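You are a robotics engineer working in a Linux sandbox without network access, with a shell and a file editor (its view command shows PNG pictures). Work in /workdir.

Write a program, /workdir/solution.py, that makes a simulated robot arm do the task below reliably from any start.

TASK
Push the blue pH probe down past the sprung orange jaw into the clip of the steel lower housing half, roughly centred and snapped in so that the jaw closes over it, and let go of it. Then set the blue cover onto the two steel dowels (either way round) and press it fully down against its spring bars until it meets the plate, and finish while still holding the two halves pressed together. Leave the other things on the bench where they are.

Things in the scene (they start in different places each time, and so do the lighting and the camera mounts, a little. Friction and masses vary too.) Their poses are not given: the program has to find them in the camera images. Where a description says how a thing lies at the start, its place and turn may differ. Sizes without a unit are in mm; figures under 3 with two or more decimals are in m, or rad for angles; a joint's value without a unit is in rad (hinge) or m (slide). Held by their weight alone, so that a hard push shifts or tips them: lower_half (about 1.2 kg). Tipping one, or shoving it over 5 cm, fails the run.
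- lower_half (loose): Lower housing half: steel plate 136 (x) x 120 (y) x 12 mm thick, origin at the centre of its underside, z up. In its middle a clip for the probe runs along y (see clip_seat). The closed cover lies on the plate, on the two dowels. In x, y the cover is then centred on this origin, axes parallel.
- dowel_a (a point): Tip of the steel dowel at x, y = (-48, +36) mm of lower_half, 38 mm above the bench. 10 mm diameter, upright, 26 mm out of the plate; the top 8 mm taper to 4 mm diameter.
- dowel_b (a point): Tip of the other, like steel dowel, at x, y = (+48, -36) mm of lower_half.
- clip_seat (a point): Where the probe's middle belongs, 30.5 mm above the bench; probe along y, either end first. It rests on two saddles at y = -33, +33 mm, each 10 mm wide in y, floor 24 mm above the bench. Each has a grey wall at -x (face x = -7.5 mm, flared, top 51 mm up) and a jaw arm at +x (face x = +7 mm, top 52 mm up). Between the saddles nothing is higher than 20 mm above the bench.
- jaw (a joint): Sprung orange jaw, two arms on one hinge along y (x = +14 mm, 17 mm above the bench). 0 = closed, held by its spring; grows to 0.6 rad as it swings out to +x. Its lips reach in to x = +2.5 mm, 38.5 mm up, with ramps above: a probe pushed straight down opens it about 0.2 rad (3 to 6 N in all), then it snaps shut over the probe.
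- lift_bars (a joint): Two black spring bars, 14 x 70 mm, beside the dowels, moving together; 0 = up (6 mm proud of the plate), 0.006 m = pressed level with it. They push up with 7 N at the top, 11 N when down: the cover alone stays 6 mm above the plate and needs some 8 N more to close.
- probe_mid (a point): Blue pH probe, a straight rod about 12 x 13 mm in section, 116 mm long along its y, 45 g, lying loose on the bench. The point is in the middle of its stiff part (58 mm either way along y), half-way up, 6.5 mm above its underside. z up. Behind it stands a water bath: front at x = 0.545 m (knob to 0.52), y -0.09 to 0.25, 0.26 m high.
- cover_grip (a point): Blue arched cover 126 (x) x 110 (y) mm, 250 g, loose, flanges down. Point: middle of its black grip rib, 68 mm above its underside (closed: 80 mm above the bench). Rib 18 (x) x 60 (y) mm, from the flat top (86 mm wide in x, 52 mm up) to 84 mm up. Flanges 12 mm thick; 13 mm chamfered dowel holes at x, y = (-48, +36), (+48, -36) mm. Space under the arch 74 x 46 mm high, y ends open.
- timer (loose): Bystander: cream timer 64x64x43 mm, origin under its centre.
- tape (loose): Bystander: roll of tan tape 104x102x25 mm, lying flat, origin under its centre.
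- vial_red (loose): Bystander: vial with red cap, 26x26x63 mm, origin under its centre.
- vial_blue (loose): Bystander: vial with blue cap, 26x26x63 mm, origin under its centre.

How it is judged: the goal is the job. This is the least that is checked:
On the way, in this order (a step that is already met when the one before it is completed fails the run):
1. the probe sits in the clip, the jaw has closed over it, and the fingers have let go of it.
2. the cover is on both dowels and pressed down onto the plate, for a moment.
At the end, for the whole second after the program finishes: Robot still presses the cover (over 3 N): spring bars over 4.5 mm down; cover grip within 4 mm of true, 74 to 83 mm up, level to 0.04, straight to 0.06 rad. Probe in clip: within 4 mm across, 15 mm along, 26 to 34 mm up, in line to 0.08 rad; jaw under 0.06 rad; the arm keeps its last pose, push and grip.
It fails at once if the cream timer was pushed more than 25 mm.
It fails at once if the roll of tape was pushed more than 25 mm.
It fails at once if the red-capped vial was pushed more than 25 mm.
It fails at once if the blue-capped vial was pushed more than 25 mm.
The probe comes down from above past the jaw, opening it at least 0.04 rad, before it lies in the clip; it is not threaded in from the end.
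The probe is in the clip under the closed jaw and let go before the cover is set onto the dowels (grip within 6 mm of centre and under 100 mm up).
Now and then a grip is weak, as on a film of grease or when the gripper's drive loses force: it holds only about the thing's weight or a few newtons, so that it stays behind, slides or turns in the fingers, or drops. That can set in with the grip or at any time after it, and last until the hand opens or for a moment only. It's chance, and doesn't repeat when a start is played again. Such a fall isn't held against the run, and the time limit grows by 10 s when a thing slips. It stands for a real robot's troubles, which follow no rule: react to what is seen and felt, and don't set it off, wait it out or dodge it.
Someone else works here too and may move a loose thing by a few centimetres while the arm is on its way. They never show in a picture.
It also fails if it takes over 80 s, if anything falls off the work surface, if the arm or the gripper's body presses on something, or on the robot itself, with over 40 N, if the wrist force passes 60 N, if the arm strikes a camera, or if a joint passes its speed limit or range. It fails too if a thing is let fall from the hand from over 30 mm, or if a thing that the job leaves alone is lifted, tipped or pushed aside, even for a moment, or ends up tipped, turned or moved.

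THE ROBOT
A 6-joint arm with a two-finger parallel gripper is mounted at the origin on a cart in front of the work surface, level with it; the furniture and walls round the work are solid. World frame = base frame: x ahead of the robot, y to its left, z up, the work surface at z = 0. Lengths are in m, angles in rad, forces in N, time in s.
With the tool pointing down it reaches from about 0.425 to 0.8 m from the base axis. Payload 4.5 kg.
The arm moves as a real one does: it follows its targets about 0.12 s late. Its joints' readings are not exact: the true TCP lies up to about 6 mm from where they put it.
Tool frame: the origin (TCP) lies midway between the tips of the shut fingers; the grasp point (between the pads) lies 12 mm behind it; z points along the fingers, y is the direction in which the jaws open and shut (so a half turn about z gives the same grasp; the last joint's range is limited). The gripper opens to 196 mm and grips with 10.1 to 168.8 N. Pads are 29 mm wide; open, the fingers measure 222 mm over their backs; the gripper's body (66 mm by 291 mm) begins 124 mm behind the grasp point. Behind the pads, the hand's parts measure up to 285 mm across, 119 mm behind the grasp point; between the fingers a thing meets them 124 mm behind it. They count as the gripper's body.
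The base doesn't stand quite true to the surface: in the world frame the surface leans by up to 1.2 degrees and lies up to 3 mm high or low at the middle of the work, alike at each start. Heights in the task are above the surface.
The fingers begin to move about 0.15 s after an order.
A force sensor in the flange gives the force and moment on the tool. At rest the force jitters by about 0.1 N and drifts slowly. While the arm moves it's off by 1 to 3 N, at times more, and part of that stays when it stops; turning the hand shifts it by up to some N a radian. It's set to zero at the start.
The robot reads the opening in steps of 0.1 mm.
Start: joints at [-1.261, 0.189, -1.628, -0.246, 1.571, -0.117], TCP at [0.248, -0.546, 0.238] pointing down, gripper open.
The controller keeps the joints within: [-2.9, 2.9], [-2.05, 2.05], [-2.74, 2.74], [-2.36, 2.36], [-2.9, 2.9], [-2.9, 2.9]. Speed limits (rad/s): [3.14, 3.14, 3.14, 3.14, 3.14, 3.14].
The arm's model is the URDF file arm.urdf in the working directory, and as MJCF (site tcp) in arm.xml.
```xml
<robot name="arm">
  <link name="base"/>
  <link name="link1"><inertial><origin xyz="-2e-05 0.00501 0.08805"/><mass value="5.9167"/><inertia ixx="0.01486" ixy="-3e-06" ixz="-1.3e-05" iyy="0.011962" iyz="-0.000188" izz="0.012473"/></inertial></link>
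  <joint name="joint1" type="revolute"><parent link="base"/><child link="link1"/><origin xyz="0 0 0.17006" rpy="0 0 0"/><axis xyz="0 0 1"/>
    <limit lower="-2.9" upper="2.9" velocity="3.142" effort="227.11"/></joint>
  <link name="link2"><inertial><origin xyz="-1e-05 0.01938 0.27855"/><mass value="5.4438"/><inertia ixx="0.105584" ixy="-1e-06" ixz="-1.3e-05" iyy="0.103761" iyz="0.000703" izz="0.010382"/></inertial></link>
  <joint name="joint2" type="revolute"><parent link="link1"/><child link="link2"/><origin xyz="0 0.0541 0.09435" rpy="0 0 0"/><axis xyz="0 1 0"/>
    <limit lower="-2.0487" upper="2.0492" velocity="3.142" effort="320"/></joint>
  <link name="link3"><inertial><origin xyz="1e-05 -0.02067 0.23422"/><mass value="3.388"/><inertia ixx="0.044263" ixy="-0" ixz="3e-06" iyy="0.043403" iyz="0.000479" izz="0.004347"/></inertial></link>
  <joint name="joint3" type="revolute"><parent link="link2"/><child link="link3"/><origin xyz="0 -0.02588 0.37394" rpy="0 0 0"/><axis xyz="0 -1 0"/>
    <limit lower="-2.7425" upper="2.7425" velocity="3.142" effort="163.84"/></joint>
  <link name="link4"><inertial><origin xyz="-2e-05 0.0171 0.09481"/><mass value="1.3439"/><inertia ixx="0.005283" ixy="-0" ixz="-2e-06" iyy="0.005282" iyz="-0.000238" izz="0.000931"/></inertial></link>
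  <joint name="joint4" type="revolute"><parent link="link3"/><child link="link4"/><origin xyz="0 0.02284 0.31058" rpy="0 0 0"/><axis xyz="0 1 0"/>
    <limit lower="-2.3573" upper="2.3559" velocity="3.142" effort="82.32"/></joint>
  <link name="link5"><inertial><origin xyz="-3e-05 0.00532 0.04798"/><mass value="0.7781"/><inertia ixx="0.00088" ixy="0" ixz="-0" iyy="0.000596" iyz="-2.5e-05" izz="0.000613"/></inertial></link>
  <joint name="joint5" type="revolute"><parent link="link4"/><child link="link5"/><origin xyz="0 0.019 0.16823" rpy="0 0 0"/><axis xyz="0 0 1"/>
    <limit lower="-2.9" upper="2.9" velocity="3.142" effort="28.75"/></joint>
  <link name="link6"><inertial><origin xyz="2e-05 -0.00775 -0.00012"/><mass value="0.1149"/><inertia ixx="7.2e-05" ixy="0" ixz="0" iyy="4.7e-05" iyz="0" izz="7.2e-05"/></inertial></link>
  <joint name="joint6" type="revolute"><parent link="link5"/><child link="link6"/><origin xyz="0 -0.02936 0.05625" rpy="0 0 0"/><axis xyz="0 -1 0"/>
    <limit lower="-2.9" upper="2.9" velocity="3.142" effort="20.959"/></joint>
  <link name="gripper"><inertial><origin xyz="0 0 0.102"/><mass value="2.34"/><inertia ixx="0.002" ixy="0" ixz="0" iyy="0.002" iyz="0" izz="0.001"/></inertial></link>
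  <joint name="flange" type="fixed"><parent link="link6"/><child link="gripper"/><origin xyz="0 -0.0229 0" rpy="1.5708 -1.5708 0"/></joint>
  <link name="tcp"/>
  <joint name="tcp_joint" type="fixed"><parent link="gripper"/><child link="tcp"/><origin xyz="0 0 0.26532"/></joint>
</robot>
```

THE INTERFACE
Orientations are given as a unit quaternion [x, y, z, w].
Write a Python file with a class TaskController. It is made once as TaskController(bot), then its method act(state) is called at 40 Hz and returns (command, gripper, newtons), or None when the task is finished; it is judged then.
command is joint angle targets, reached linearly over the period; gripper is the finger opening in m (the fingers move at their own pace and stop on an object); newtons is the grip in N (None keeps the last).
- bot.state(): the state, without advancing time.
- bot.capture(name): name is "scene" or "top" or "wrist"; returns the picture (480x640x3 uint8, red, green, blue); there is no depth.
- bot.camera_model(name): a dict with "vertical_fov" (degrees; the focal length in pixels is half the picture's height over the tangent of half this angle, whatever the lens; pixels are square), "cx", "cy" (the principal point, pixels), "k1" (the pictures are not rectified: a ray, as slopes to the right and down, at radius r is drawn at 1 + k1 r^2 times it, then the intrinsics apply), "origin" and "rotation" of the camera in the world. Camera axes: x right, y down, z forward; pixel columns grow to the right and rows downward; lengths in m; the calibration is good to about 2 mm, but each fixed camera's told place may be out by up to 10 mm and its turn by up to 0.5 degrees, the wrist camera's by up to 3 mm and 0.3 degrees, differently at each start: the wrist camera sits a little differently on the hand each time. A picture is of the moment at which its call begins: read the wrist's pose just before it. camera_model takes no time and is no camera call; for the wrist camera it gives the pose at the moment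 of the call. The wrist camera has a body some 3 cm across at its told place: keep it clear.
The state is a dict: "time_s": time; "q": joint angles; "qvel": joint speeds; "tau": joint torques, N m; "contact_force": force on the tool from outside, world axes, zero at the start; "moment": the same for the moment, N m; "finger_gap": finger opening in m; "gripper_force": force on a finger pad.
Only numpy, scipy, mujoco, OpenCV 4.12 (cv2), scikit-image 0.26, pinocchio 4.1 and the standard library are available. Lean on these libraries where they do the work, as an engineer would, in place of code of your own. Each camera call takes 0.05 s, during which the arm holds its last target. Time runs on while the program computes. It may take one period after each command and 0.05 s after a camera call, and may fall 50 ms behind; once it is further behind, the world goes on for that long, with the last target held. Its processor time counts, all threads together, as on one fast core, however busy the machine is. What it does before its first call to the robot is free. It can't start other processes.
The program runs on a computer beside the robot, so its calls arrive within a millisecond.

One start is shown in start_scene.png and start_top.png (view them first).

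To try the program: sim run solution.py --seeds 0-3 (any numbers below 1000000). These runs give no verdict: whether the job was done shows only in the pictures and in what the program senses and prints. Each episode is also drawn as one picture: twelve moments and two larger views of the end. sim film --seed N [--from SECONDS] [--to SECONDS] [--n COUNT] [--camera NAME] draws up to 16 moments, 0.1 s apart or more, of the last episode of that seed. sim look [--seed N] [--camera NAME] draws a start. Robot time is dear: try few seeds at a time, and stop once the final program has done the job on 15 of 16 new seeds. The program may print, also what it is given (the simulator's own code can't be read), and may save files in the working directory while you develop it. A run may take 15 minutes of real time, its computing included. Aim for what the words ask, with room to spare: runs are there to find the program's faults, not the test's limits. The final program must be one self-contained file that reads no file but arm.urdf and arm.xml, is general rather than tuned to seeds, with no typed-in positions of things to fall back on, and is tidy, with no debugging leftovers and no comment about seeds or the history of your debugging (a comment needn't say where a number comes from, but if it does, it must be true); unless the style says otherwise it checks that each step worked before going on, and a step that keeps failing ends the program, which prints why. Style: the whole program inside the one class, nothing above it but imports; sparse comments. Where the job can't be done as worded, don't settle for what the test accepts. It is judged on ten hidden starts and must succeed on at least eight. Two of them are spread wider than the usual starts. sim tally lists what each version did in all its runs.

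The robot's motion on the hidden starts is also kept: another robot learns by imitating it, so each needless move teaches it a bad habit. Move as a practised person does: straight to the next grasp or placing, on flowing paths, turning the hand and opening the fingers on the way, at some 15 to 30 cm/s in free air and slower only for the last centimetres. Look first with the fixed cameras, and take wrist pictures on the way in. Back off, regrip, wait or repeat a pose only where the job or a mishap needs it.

View /workdir/start_scene.png

View /workdir/start_top.png

```bash
cd /workdir; ls -la; cat arm.xml; sim --help; nproc; python -V
```

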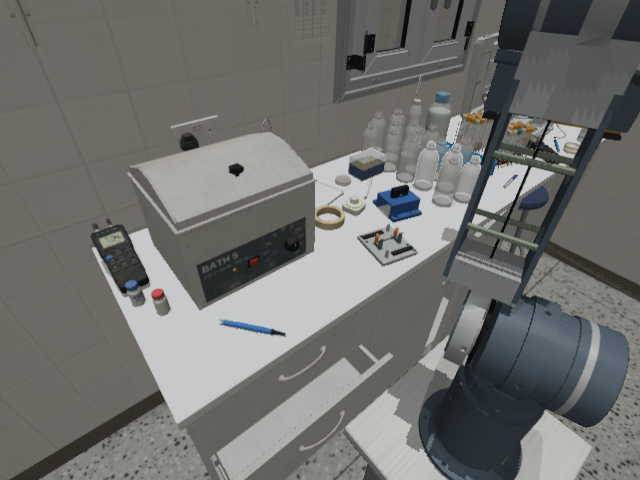

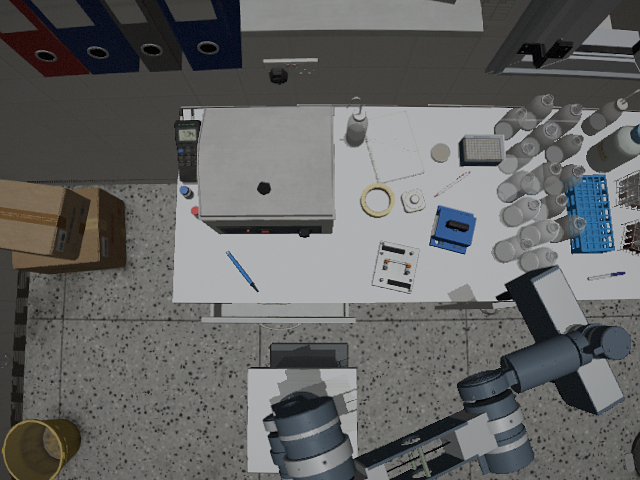

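```text
total 872
drwxr-xr-x  3 agent agent   4096 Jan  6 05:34 .
drwxr-xr-x 23 root  root    4096 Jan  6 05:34 ..
-rw-r--r--  1 agent agent   3059 Jan  1  1970 arm.urdf
-rw-r--r--  1 agent agent   2099 Jan  1  1970 arm.xml
drwxr-xr-x  2 agent agent   4096 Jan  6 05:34 pics
-rw-r--r--  1 agent agent 394563 Jan  1  1970 start_scene.png
-rw-r--r--  1 agent agent 472500 Jan  1  1970 start_top.png
<mujoco model="arm">
  <compiler angle="radian" eulerseq="XYZ"/>
  <worldbody>
    <body name="link1" pos="0 0 0.17006" euler="0 0 0">
      <joint name="joint1" axis="0 0 1" range="-2.9 2.9" armature="1.38"/>
      <inertial pos="-2e-05 0.00501 0.08805" mass="5.9167" fullinertia="0.01486 0.011962 0.012473 -3e-06 -1.3e-05 -0.000188"/>
      <body name="link2" pos="0 0.0541 0.09435" euler="0 0 0">
        <joint name="joint2" axis="0 1 0" range="-2.0487 2.0492" armature="2.33"/>
        <inertial pos="-1e-05 0.01938 0.27855" mass="5.4438" fullinertia="0.105584 0.103761 0.010382 -1e-06 -1.3e-05 0.000703"/>
        <body name="link3" pos="0 -0.02588 0.37394" euler="0 0 0">
          <joint name="joint3" axis="0 -1 0" range="-2.7425 2.7425" armature="0.855"/>
          <inertial pos="1e-05 -0.02067 0.23422" mass="3.388" fullinertia="0.044263 0.043403 0.004347 -0 3e-06 0.000479"/>
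          <body name="link4" pos="0 0.02284 0.31058" euler="0 0 0">
            <joint name="joint4" axis="0 1 0" range="-2.3573 2.3559" armature="0.515"/>
            <inertial pos="-2e-05 0.0171 0.09481" mass="1.3439" fullinertia="0.005283 0.005282 0.000931 -0 -2e-06 -0.000238"/>
            <body name="link5" pos="0 0.019 0.16823" euler="0 0 0">
              <joint name="joint5" axis="0 0 1" range="-2.9 2.9" armature="0.165"/>
              <inertial pos="-3e-05 0.00532 0.04798" mass="0.7781" fullinertia="0.00088 0.000596 0.000613 0 -0 -2.5e-05"/>
              <body name="link6" pos="0 -0.02936 0.05625" euler="0 0 0">
                <joint name="joint6" axis="0 -1 0" range="-2.9 2.9" armature="0.117"/>
                <inertial pos="2e-05 -0.00775 -0.00012" mass="0.1149" fullinertia="7.2e-05 4.7e-05 7.2e-05 0 0 0"/>
                <body name="gripper" pos="0 -0.0229 0" euler="1.5708 -1.5708 0">
                  <inertial pos="0 0 0.102" mass="2.34" diaginertia="0.002 0.002 0.001"/>
                  <site name="tcp" pos="0 0 0.26532"/>
                </body>
              </body>
            </body>
          </body>
        </body>
      </body>
    </body>
  </worldbody>
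</mujoco>usage: sim [-h] {run,look,film,tally} ...

positional arguments:
  {run,look,film,tally}

options:
  -h, --help            show this help message and exit
4
Python 3.13.15
```

```bash
cd /workdir; for c in run look film tally; do sim $c --help; done; ls pics; sim tally; cat arm.urdf | head -5
```

```bash
cd /workdir; for s in 1 2 3 4 5 6; do sim look --seed $s --camera top; done; sim look --seed 1 --camera wrist; ls pics
```

```text
usage: sim run [-h] [--seeds SEEDS] [--film] program

positional arguments:
  program

options:
  -h, --help     show this help message and exit
  --seeds SEEDS
  --film
usage: sim look [-h] [--seed SEED] [--camera CAMERA]

options:
  -h, --help       show this help message and exit
  --seed SEED
  --camera CAMERA
usage: sim film [-h] [--seed SEED] [--from START] [--to STOP] [--n N]
                [--camera CAMERA]

options:
  -h, --help       show this help message and exit
  --seed SEED
  --from START
  --to STOP
  --n N
  --camera CAMERA
usage: sim tally [-h] [program]

positional arguments:
  program

options:
  -h, --help  show this help message and exit
no runs yet
<robot name="arm">
  <link name="base"/>
  <link name="link1"><inertial><origin xyz="-2e-05 0.00501 0.08805"/><mass value="5.9167"/><inertia ixx="0.01486" ixy="-3e-06" ixz="-1.3e-05" iyy="0.011962" iyz="-0.000188" izz="0.012473"/></inertial></link>
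  <joint name="joint1" type="revolute"><parent link="base"/><child link="link1"/><origin xyz="0 0 0.17006" rpy="0 0 0"/><axis xyz="0 0 1"/>
    <limit lower="-2.9" upper="2.9" velocity="3.142" effort="227.11"/></joint>
```

```text
picture: /workdir/pics/look_1.png
picture: /workdir/pics/look_2.png
picture: /workdir/pics/look_3.png
picture: /workdir/pics/look_4.png
picture: /workdir/pics/look_5.png
picture: /workdir/pics/look_6.png
picture: /workdir/pics/look_7.png
look_1.png
look_2.png
look_3.png
look_4.png
look_5.png
look_6.png
look_7.png
```

```bash
cd /workdir; for s in 7 8 9 10 11 12; do sim look --seed $s --camera top; done; python -c "
import cv2,numpy as np
ims=[cv2.imread(f'pics/look_{i}.png') for i in [1,2,3,4,5,6,8,9,10,11,12,13]]
print(ims[0].shape)
ims=[cv2.resize(i[130:330,150:560],None,fx=1.5,fy=1.5,interpolation=cv2.INTER_CUBIC) for i in ims]
cv2.imwrite('m.png',np.vstack([np.hstack(ims[i:i+3]) for i in range(0,12,3)]))"
```

View /workdir/m.png

View /workdir/pics/look_7.png

```text
picture: /workdir/pics/look_8.png
picture: /workdir/pics/look_9.png
picture: /workdir/pics/look_10.png
picture: /workdir/pics/look_11.png
picture: /workdir/pics/look_12.png
picture: /workdir/pics/look_13.png
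(480, 640, 3)
```

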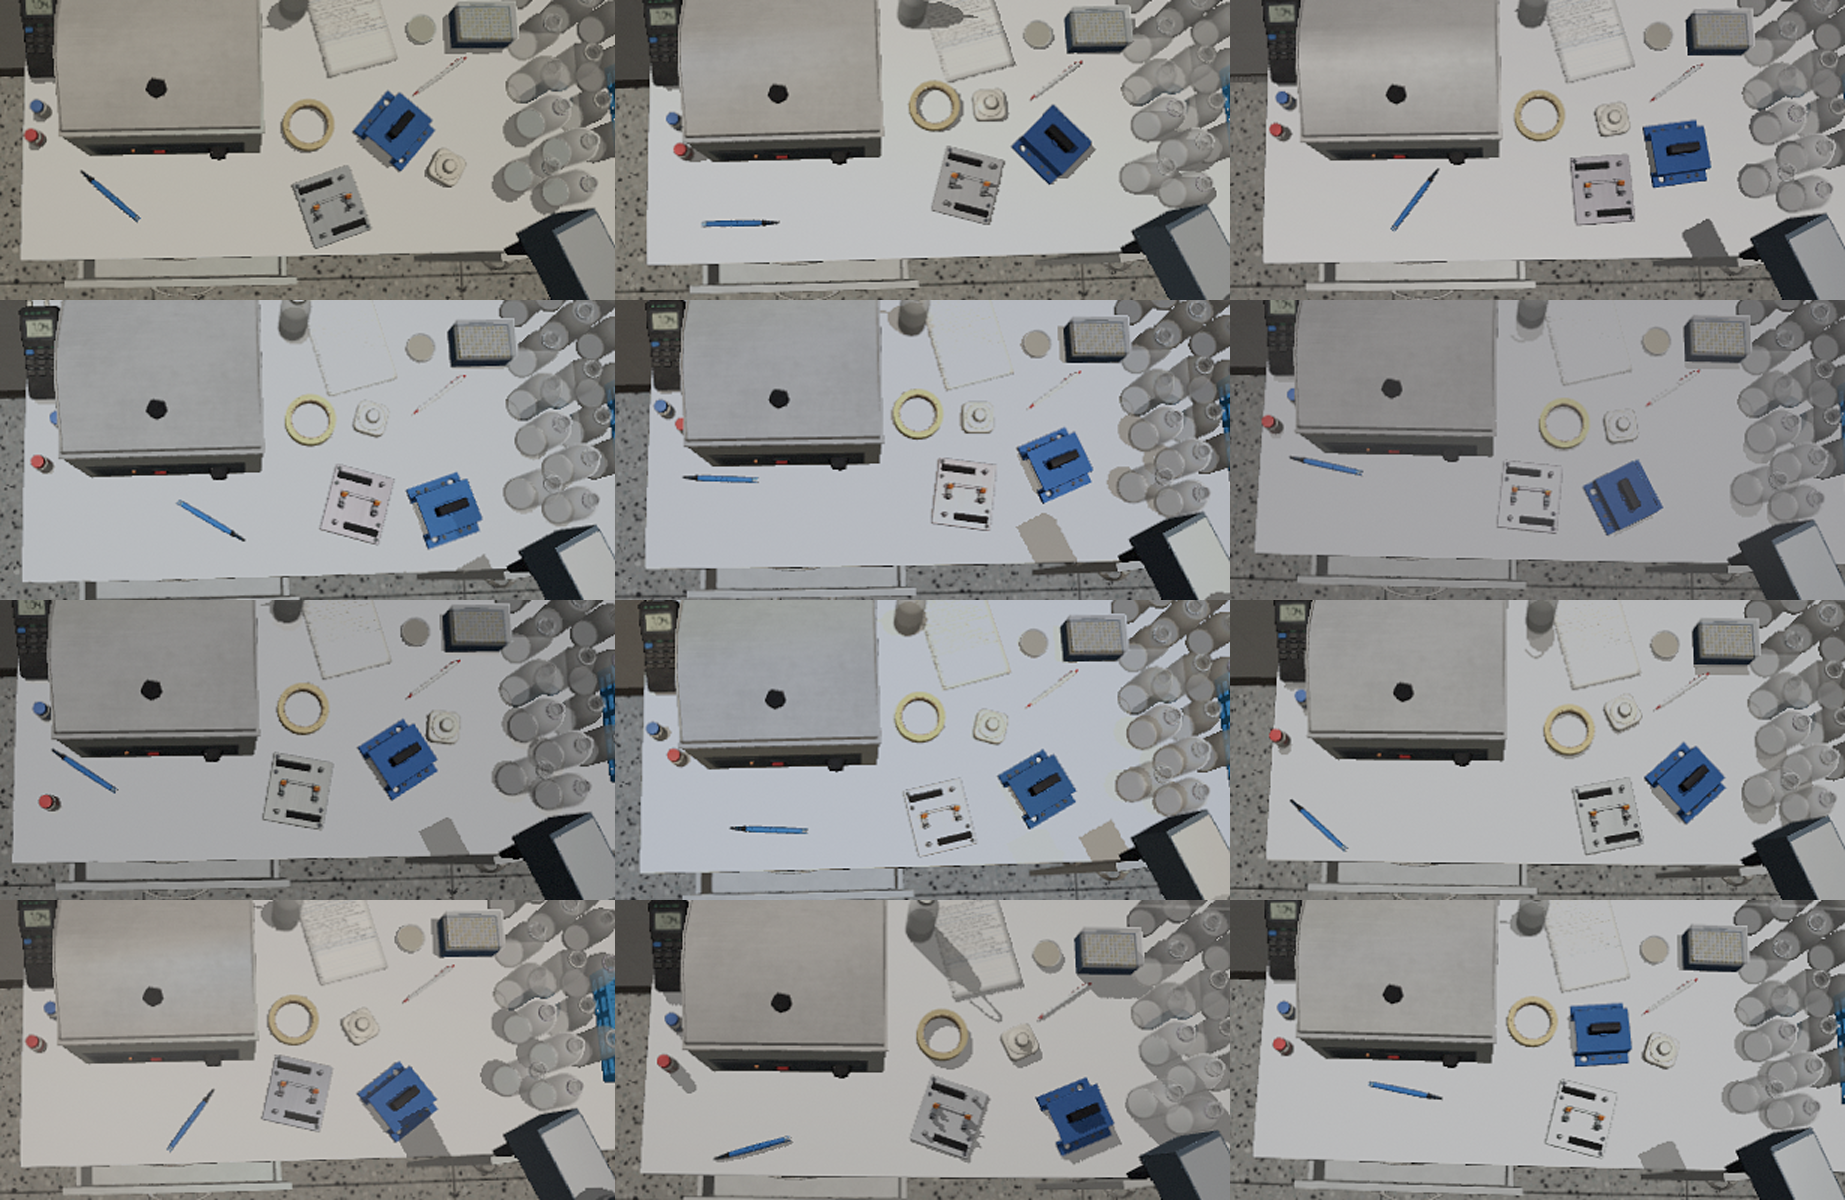

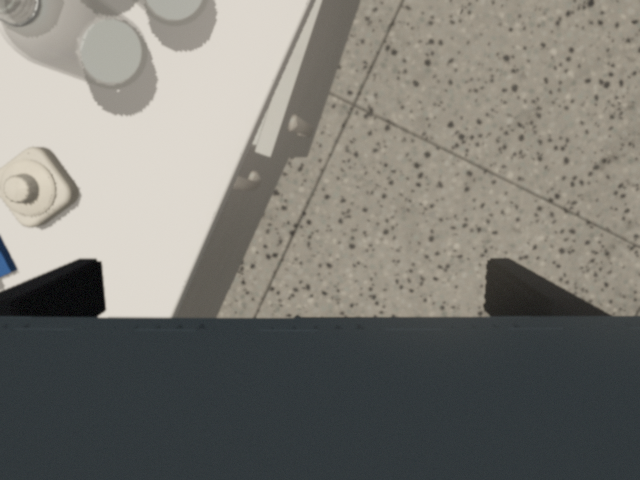

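```bash
cd /workdir; mkdir -p d; cat > p0.py <<'E'
import numpy as np, pickle, time
class TaskController:
    def __init__(s,bot): s.bot=bot
    def act(s,st):
        print(st)
        D={'st':st}
        for n in ['top','scene','wrist']:
            m=s.bot.camera_model(n); print(n,m); D[n]=(s.bot.capture(n),m)
        pickle.dump(D,open('d/p0.pkl','wb'))
        return None
E
sim run p0.py --seeds 5
python - <<'E'
import pickle,mujoco,numpy as np
np.set_printoptions(precision=4,suppress=True)
D=pickle.load(open('d/p0.pkl','rb'))
m=mujoco.MjModel.from_xml_path('arm.xml');d=mujoco.MjData(m)
d.qpos[:]=D['st']['q'];mujoco.mj_forward(m,d)
p=d.site_xpos[0];R=d.site_xmat[0].reshape(3,3);print(p,R,d.xpos)
c=D['wrist'][1];print(R.T@(np.array(c['origin'])-p));
from scipy.spatial.transform import Rotation as Ro
r=np.array(c['rotation']);print(R.T@(r if r.size==9 else Ro.from_quat(r).as_matrix()))
E
```

```text
seed 5: ran (1.45 s)
  peaks (forces smoothed over 0.04 s; joint_speed as a share of its limit): {'wrist_N': 0.04, 'joint_speed': 0.0}
  printed:
    {'time_s': 0.0, 'q': array([-1.26100243,  0.18888468, -1.62801703, -0.24561826,  1.57079578,
           -0.11700255]), 'qvel': array([ 0.00097608,  0.00292146, -0.00070776, -0.00278739,  0.00118017,
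           -0.00026727]), 'tau': array([ 3.35691893e-01, -4.26176987e+01,  3.14390201e+01, -8.25525149e+00,
            4.99491427e-03,  1.28427868e-02]), 'contact_force': array([0., 0., 0.]), 'moment': array([-0.01269805, -0.00446604, -0.00108332]), 'gripper_force': 0.0, 'finger_gap': 0.196444}
    top {'vertical_fov': 55.08687637521553, 'cx': 316.21503440096376, 'cy': 241.66434376460407, 'k1': -0.10073121690911183, 'origin': array([ 0.32877432, -0.06225268,  1.3947389 ]), 'rotation': array([-0.6970888 ,  0.7131018 , -0.0518688 ,  0.05350371])}
    scene {'vertical_fov': 68.62776137880674, 'cx': 318.635085373891, 'cy': 239.00438910479537, 'k1': -0.0029045302721425648, 'origin': array([-0.00573721,  0.39674981,  0.67522448]), 'rotation': array([-0.39015579,  0.81493952, -0.38566635,  0.18685157])}
    wrist {'vertical_fov': 51.99828724077455, 'cx': 328.2733864321673, 'cy': 242.5761198577469, 'k1': -0.04375823143374669, 'origin': array([ 0.26100745, -0.61563156,  0.4843786 ]), 'rotation': array([-0.2103466 ,  0.9730777 ,  0.09194918, -0.02048027])}
1 run
[ 0.2484 -0.546   0.2383] [[ 0.414  -0.9103 -0.0001]
 [-0.9103 -0.414   0.0005]
 [-0.0005 -0.0001 -1.    ]] [[ 0.      0.      0.    ]
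 [ 0.      0.      0.1701]
 [ 0.0515  0.0165  0.2644]
 [ 0.0483 -0.0583  0.6317]
 [ 0.1619 -0.3382  0.556 ]
 [ 0.2312 -0.4926  0.556 ]
 [ 0.2484 -0.5462  0.5266]
 [ 0.2484 -0.5462  0.5037]]
[ 0.0685  0.0173 -0.2461]
[[-0.0009 -0.9823 -0.1871]
 [ 1.     -0.0011  0.001 ]
 [-0.0012 -0.1871  0.9823]]
```

```bash
cd /workdir; mkdir -p looks; for s in $(seq 0 39); do f=$(sim look --seed $s --camera top | awk '{print $2}'); mv $f looks/top_$s.png; done
cat > lib0.py <<'E'
import numpy as np,cv2,pickle
from scipy.spatial.transform import Rotation as Ro
np.set_printoptions(precision=4,suppress=True,linewidth=150)
class Cam:
    def __init__(s,m):
        s.f=240/np.tan(np.radians(m['vertical_fov'])/2);s.c=np.array([m['cx'],m['cy']]);s.k=m['k1'];s.o=np.array(m['origin']);s.R=Ro.from_quat(m['rotation']).as_matrix()
    def proj(s,P):
        X=(np.asarray(P)-s.o)@s.R;u=X[...,:2]/X[...,2:];return u*(1+s.k*(u*u).sum(-1,keepdims=True))*s.f+s.c
    def back(s,px,z):
        d=(np.asarray(px,float)-s.c)/s.f;u=d
        for _ in range(8):u=d/(1+s.k*(u*u).sum(-1,keepdims=True))
        r=np.concatenate([u,np.ones_like(u[...,:1])],-1)@s.R.T
        return s.o+r*((z-s.o[2])/r[...,2:])
E
python - <<'E'
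from lib0 import *
c=Cam(pickle.load(open('d/p0.pkl','rb'))['top'][1])
for s in range(40):
    im=cv2.imread(f'looks/top_{s}.png').astype(int)
    m=((im[...,0]-im[...,2]>40)&(im[...,0]>1.5*im[...,2])).astype(np.uint8);m[:160]=0;m[320:]=0;m[:,560:]=0
    n,l,st,_=cv2.connectedComponentsWithStats(m);o=f'{s}'
    for i in range(1,n):
        if st[i,4]<90:continue
        px=np.argwhere(l==i)[:,::-1];big=st[i,4]>600
        P=c.back(px,0.04 if big else 0.007)[:,:2];w,v=np.linalg.eigh(np.cov(P.T));p=P.mean(0)
        o+=f'  cover {p}' if big else f'  probe {p} r {np.hypot(*p):.3f} yaw {np.degrees(np.arctan(v[1,1]/v[0,1])):.0f} L {np.sqrt(12*w[1]):.3f}'
    print(o)
E
```

```text
0  cover [ 0.4446 -0.5042]  probe [0.4108 0.2603] r 0.486 yaw 47 L 0.111
1  cover [ 0.6069 -0.3577]  probe [0.4804 0.2163] r 0.527 yaw 49 L 0.114
2  cover [ 0.5809 -0.448 ]  probe [ 0.5404 -0.41  ] r 0.678 yaw 44 L 0.107  probe [0.4306 0.2049] r 0.477 yaw 90 L 0.108
3  cover [ 0.5535 -0.4608]  probe [0.4673 0.0778] r 0.474 yaw -38 L 0.114
4  cover [ 0.4413 -0.4487]  probe [0.4377 0.0289] r 0.439 yaw 58 L 0.113
5  probe [ 0.6377 -0.8288] r 1.046 yaw -5 L 0.084  cover [ 0.5325 -0.448 ]  probe [0.5219 0.2248] r 0.568 yaw 87 L 0.118
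6  probe [0.5488 0.2452] r 0.601 yaw 76 L 0.110  cover [ 0.474  -0.3554]  probe [ 0.4473 -0.3005] r 0.539 yaw 25 L 0.109
7  probe [ 0.6559 -0.8251] r 1.054 yaw -6 L 0.090  cover [ 0.5478 -0.3631]  probe [0.5351 0.2705] r 0.600 yaw 56 L 0.121
8  probe [ 0.6448 -0.8271] r 1.049 yaw -5 L 0.084  cover [ 0.4857 -0.4077]  probe [0.416  0.1241] r 0.434 yaw 86 L 0.119
9  cover [ 0.4984 -0.4758]  probe [0.4227 0.2623] r 0.498 yaw 48 L 0.110
10  probe [ 0.6557 -0.8186] r 1.049 yaw -10 L 0.095  probe [ 0.517  -0.8107] r 0.962 yaw -9 L 0.049  cover [ 0.4684 -0.3554]  probe [0.4262 0.0665] r 0.431 yaw -37 L 0.113
11  cover [ 0.4303 -0.4798]  probe [0.3825 0.1582] r 0.414 yaw -76 L 0.113
12  cover [ 0.6075 -0.3071]  probe [ 0.6077 -0.8248] r 1.025 yaw -6 L 0.083  probe [ 0.5492 -0.3111] r 0.631 yaw -87 L 0.108  probe [0.4966 0.1027] r 0.507 yaw 77 L 0.113
13  cover [ 0.4353 -0.4051]  probe [ 0.4261 -0.3476] r 0.550 yaw 6 L 0.111  probe [0.4404 0.3084] r 0.538 yaw 48 L 0.112
14  cover [ 0.5413 -0.4179]  probe [ 0.5081 -0.3695] r 0.628 yaw 35 L 0.109  probe [0.5011 0.2438] r 0.557 yaw 48 L 0.113
15  cover [ 0.4667 -0.4232]  probe [0.4372 0.0234] r 0.438 yaw -45 L 0.111  probe [ 0.4091 -0.3984] r 0.571 yaw 69 L 0.110
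16  cover [ 0.4796 -0.4074]  probe [0.4799 0.0586] r 0.483 yaw -56 L 0.112
17  cover [ 0.5255 -0.4679]  probe [0.4864 0.099 ] r 0.496 yaw -47 L 0.111  probe [ 0.4625 -0.482 ] r 0.668 yaw -79 L 0.111
18  cover [ 0.4584 -0.4236]  probe [ 0.4654 -0.3651] r 0.591 yaw -8 L 0.107  probe [0.4135 0.1821] r 0.452 yaw 47 L 0.109
19  probe [ 0.6439 -0.829 ] r 1.050 yaw -5 L 0.081  cover [ 0.4437 -0.4584]  probe [0.4372 0.1273] r 0.455 yaw 53 L 0.109
20  probe [0.473  0.0424] r 0.475 yaw 83 L 0.116
21  probe [ 0.593  -0.8214] r 1.013 yaw -6 L 0.084  cover [ 0.4562 -0.4032]  probe [0.4496 0.2918] r 0.536 yaw 2 L 0.108  probe [ 0.4288 -0.3492] r 0.553 yaw 23 L 0.105
22  cover [ 0.4875 -0.3583]  probe [ 0.4859 -0.3005] r 0.571 yaw 0 L 0.108  probe [0.4796 0.286 ] r 0.558 yaw 84 L 0.111
23  probe [ 0.6145 -0.818 ] r 1.023 yaw -9 L 0.088  cover [ 0.5772 -0.3228]  probe [0.563  0.3395] r 0.657 yaw -46 L 0.109  probe [ 0.4798 -0.808 ] r 0.940 yaw -7 L 0.050
24  probe [0.5145 0.0775] r 0.520 yaw -57 L 0.114  cover [ 0.4458 -0.5155]  probe [ 0.4392 -0.4557] r 0.633 yaw 6 L 0.112
25  probe [ 0.5319 -0.3851] r 0.657 yaw -20 L 0.105  cover [ 0.5212 -0.4393]  probe [ 0.4383 -0.0131] r 0.439 yaw 71 L 0.111
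26  cover [ 0.5218 -0.453 ]  probe [0.4801 0.1578] r 0.505 yaw -17 L 0.112
27  probe [ 0.626  -0.8209] r 1.032 yaw -8 L 0.088  cover [ 0.4545 -0.3638]  probe [0.5158 0.2207] r 0.561 yaw 87 L 0.116
28  probe [ 0.6517 -0.8259] r 1.052 yaw -6 L 0.087  cover [ 0.5421 -0.4424]  probe [0.445  0.1743] r 0.478 yaw 89 L 0.113
29  cover [ 0.5122 -0.4533]  probe [ 0.4611 -0.4246] r 0.627 yaw 60 L 0.109  probe [ 0.4175 -0.0047] r 0.418 yaw -39 L 0.112
30  cover [ 0.4752 -0.4281]  probe [0.4582 0.1529] r 0.483 yaw 25 L 0.108  probe [ 0.4398 -0.3814] r 0.582 yaw 34 L 0.107
31  probe [ 0.6304 -0.8236] r 1.037 yaw -6 L 0.084  cover [ 0.5304 -0.4172]  probe [ 0.5165 -0.3598] r 0.629 yaw 13 L 0.111  probe [0.4846 0.1049] r 0.496 yaw -49 L 0.112
32  probe [ 0.627  -0.8256] r 1.037 yaw -7 L 0.087  cover [ 0.4543 -0.309 ]  probe [0.3836 0.2791] r 0.474 yaw 85 L 0.117
33  cover [ 0.4308 -0.4882]  probe [ 0.4403 -0.0133] r 0.441 yaw 26 L 0.110
34  cover [ 0.5763 -0.4547]  probe [0.4581 0.1084] r 0.471 yaw -20 L 0.111
35  cover [ 0.5248 -0.4122]  probe [ 0.4951 -0.3615] r 0.613 yaw 26 L 0.106  probe [0.4452 0.0491] r 0.448 yaw -14 L 0.110
36  cover [ 0.5374 -0.4667]  probe [0.4831 0.2261] r 0.533 yaw -54 L 0.111  probe [ 0.474  -0.4654] r 0.664 yaw 87 L 0.117
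37  probe [0.4664 0.0353] r 0.468 yaw 3 L 0.111  cover [ 0.4092 -0.3951]
38  cover [ 0.4853 -0.506 ]  probe [0.445  0.0017] r 0.445 yaw 86 L 0.114
39  probe [0.5228 0.2926] r 0.599 yaw 4 L 0.111  cover [ 0.4541 -0.35  ]
```

```bash
cd /workdir; cat > xbase.py <<'E'
import numpy as np, pickle, cv2, mujoco
from scipy.spatial.transform import Rotation as Ro, Slerp
np.set_printoptions(precision=4,suppress=True,linewidth=150)
def ik(p,R):
    z=R[:,2];W=p-0.31758*z
    q1=np.arctan2(W[1],W[0])-np.arcsin(0.07006/np.hypot(W[0],W[1]))
    ex=np.array([np.cos(q1),np.sin(q1),0]);ey=np.array([-ex[1],ex[0],0])
    q5=np.arccos(-z@ey);ph=np.arctan2(-z[2],z@ex);a=ex*np.sin(ph)+np.array([0,0,np.cos(ph)])
    q6=np.arctan2(-R[:,1]@a,R[:,0]@a)
    J=W-0.22448*a;r=J@ex;h=J[2]-0.26441;l1,l2=0.37394,0.31058
    e=np.arccos((r*r+h*h-l1*l1-l2*l2)/(2*l1*l2))
    q2=np.arctan2(r,h)-np.arctan2(l2*np.sin(e),l1+l2*np.cos(e))
    return np.array([q1,q2,-e,ph-q2-e,q5,q6])
def rot(yaw,pitch=0,roll=0):
    return (Ro.from_euler('z',yaw)*Ro.from_euler('y',-pitch)*Ro.from_euler('x',np.pi+roll)).as_matrix()
class Base:
    def __init__(s,bot):
        s.bot=bot;s.m=mujoco.MjModel.from_xml_path('arm.xml');s.d=mujoco.MjData(s.m);s.g=s.run();s.w=0.196;s.n=30;s.D={};s.log=[]
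    def fk(s,q):
        s.d.qpos[:]=q;mujoco.mj_kinematics(s.m,s.d);return s.d.site_xpos[0].copy(),s.d.site_xmat[0].reshape(3,3).copy()
    def act(s,st):
        s.st=st
        if not hasattr(s,'q'):s.q=st['q'].copy()
        s.log.append((st,s.q))
        try:next(s.g)
        except StopIteration:
            s.D['log']=s.log;pickle.dump(s.D,open(s.out,'wb'));return None
        return s.q,s.w,s.n
    def snap(s,k,n='wrist'):
        st=s.bot.state();m=s.bot.camera_model(n);im=s.bot.capture(n);s.D[k]=(im,m,st);return im,m
    def mv(s,p,R,T,stop=None):
        p0,R0=s.fk(s.q);sl=Slerp([0,1],Ro.from_matrix([R0,R]));N=int(T*40)
        for i in range(1,N+1):
            u=i/N;u=u**3*(10-15*u+6*u*u);s.q=ik(p0+(np.array(p)-p0)*u,sl(min(u,1)).as_matrix());yield
            if stop and stop():return
    def wait(s,T):
        for _ in range(int(T*40)):yield
E
python - <<'E'
from lib0 import *
from xbase import *
D=pickle.load(open('d/p0.pkl','rb'));c=Cam(D['top'][1])
b=Base.__new__(Base);b.m=mujoco.MjModel.from_xml_path('arm.xml');b.d=mujoco.MjData(b.m)
q=np.array([.3,.2,-2,-.3,1.2,.5]);print(ik(*b.fk(q)))
print(c.back([150+(965-615)/1.5,130+(495-300)/1.5],0.012),c.back([150+(1066-615)/1.5,130+(461-300)/1.5],0.084))
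print(rot(0,0.2))
im=D['top'][0]
P=np.array([[.545,-.09,0],[.545,.25,0],[.545,.25,.26],[.545,-.09,.26]])
im=cv2.resize(im,None,fx=2,fy=2);cv2.polylines(im,[(c.proj(P)*2).astype(np.int32)],True,(255,0,0))
c=Cam(D['scene'][1]);i2=cv2.resize(D['scene'][0],None,fx=2,fy=2);cv2.polylines(i2,[(c.proj(P)*2).astype(np.int32)],True,(255,0,0))
cv2.imwrite('m.png',np.vstack([im[150:750],i2[200:800]])[...,::-1])
E
```

View /workdir/m.png

```text
[ 0.3  0.2 -2.  -0.3  1.2  0.5]
[ 0.4758 -0.2632  0.012 ] [ 0.5295 -0.4524  0.084 ]
[[ 0.9801 -0.      0.1987]
 [-0.     -1.     -0.    ]
 [ 0.1987  0.     -0.9801]]
```

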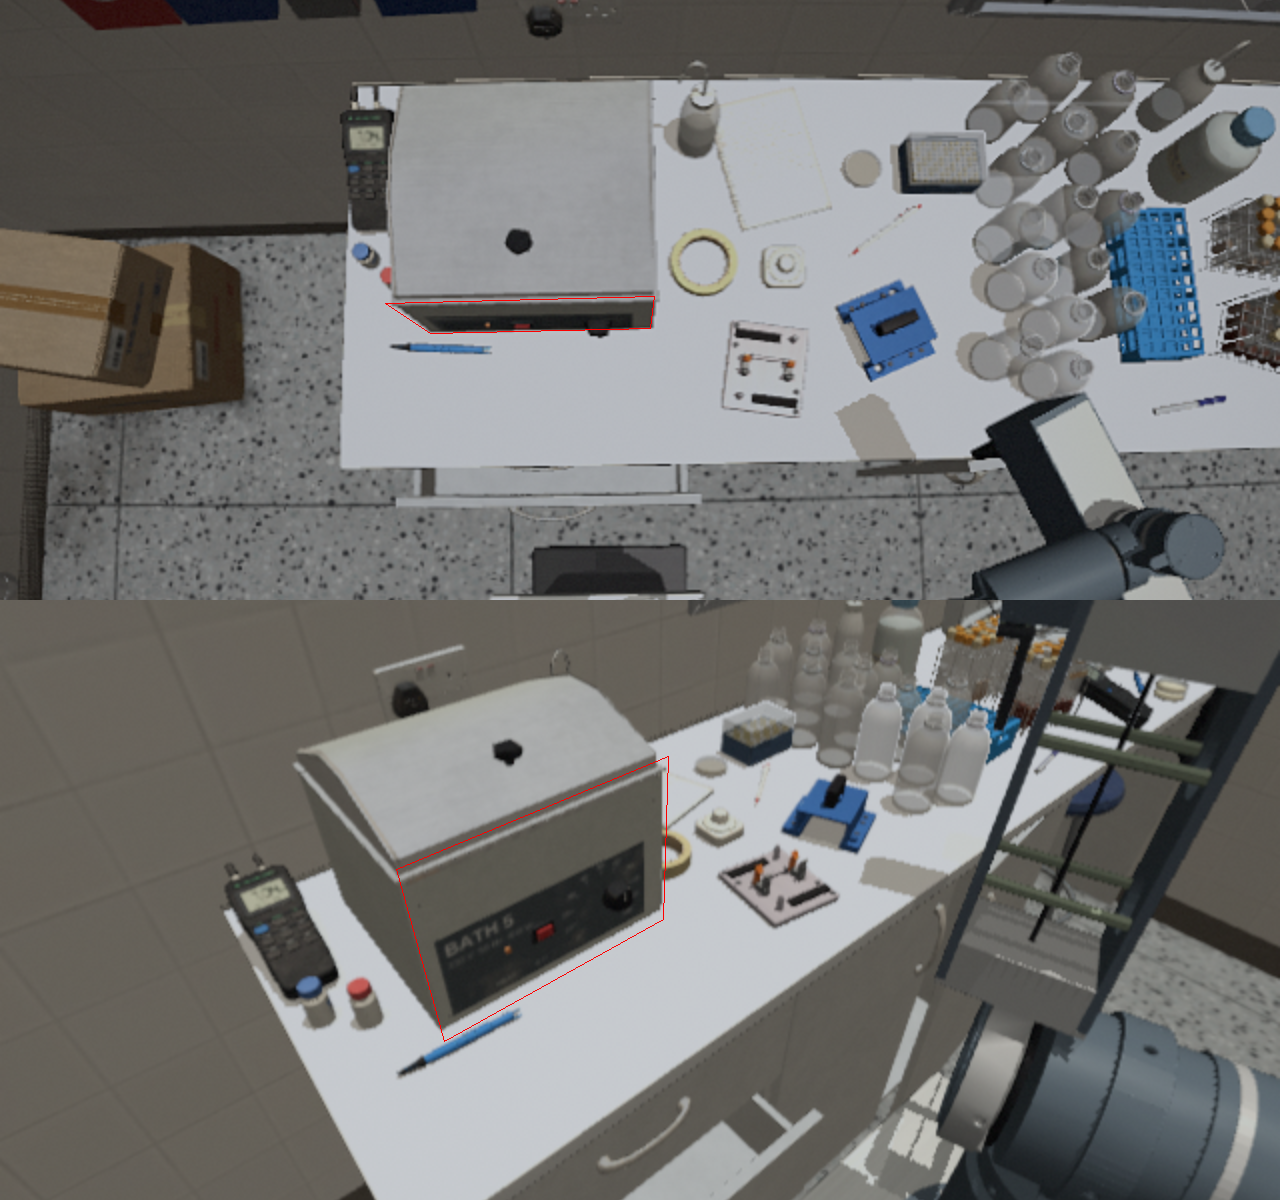

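```bash
cd /workdir; (cat xbase.py; cat <<'E'
class TaskController(Base):
    out='d/p1.pkl'
    def run(s):
        s.snap('top','top');s.snap('scene','scene');s.snap('w0')
        yield from s.mv([.49,-.43,.17],rot(0),1.8);yield from s.wait(.3);s.snap('c1')
        s.w=.06
        yield from s.mv([.51,-.44,.11],rot(.45+np.pi/2),1.8);yield from s.wait(.3);s.snap('c2')
        yield from s.mv([.476,-.33,.12],rot(np.pi/2),1.2);s.w=.196;yield from s.wait(.6);s.snap('p1')
        yield from s.mv([.476,-.31,.06],rot(np.pi/2),1.0);yield from s.wait(.3);s.snap('p2')
        yield from s.mv([.43,-.263,.06],rot(0),1.5);yield from s.wait(.3);s.snap('p3')
        s.w=0;yield from s.mv([.43,-.263,.1],rot(0),.5)
        yield from s.mv([.42,-.1,.12],rot(0,.1),1.0);s.snap('mv')
        yield from s.mv([.46,.22,.1],rot(0,.2),1.5);yield from s.wait(.3);s.snap('r1');s.snap('r1s','scene')
        s.w=.196;yield from s.mv([.49,.225,.04],rot(0,.25),1);yield from s.wait(.6);im,m=s.snap('r2');s.snap('r2s','scene')
        from lib0 import Cam
        c=Cam(m);i=im.astype(int);mk=((i[...,2]-i[...,0]>40)&(i[...,2]>1.5*i[...,0])).astype(np.uint8)
        n,l,st,_=cv2.connectedComponentsWithStats(mk);k=1+np.argmax(st[1:,4]);P=c.back(np.argwhere(l==k)[:,::-1],.007)[:,:2]
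        w,v=np.linalg.eigh(np.cov(P.T));p=P.mean(0);yaw=np.arctan(v[1,0]/v[0,0]);print(p,yaw,np.sqrt(12*w))
        yield from s.mv([*p,.02],rot(yaw,.25),.8)
        f0=s.st['contact_force'].copy()
        yield from s.mv([*p,-.012],rot(yaw,.25),3,lambda:s.st['contact_force'][2]-f0[2]>5)
        z=s.fk(s.st['q'])[0][2];print('touch',z,s.st['contact_force'])
        yield from s.mv([*p,z+.002],rot(yaw,.25),.4);s.snap('r3');s.snap('r3s','scene')
        s.w=.09;s.n=25;yield from s.wait(1.5);print(s.st['finger_gap'],s.st['gripper_force']);s.snap('r4')
        yield from s.mv([p[0]-.04,p[1],.08],rot(yaw,.25),1);yield from s.wait(.3);s.snap('r5');s.snap('r5s','scene');print(s.st['finger_gap'])
E
) | sed 's/^        from lib0 import Cam//' > p1.py; sed -n '4,$p' lib0.py >> p1.py; sim run p1.py --seeds 5
cat > show.py <<'E'
import sys,pickle,cv2,numpy as np
D=pickle.load(open(sys.argv[1],'rb'));ks=sys.argv[2:]
ims=[cv2.putText(D[k][0].copy(),k,(5,470),0,.8,(255,255,0),2) for k in ks]
while len(ims)%3:ims.append(ims[0]*0)
cv2.imwrite('m.png',np.vstack([np.hstack(ims[i:i+3]) for i in range(0,len(ims),3)])[...,::-1])
E
python show.py d/p1.pkl c1 c2 p1 p2 p3 r1 r2 r3 r4 r5 r3s r5s
```

View /workdir/m.png

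```text
seed 5: ran (21.72 s)
  peaks (forces smoothed over 0.04 s; joint_speed as a share of its limit): {'wrist_N': 40.74, 'joint_speed': 0.66}
  printed:
    [0.5239 0.2175] -0.07373829256339458 [0.0109 0.1145]
    touch 0.006132428133517276 [-10.3303  -6.1363  11.4053]
    0.115508 24.999426305294037
    0.115508
seed 5 drawn, picture: /workdir/pics/film_2_5.png
1 run
```

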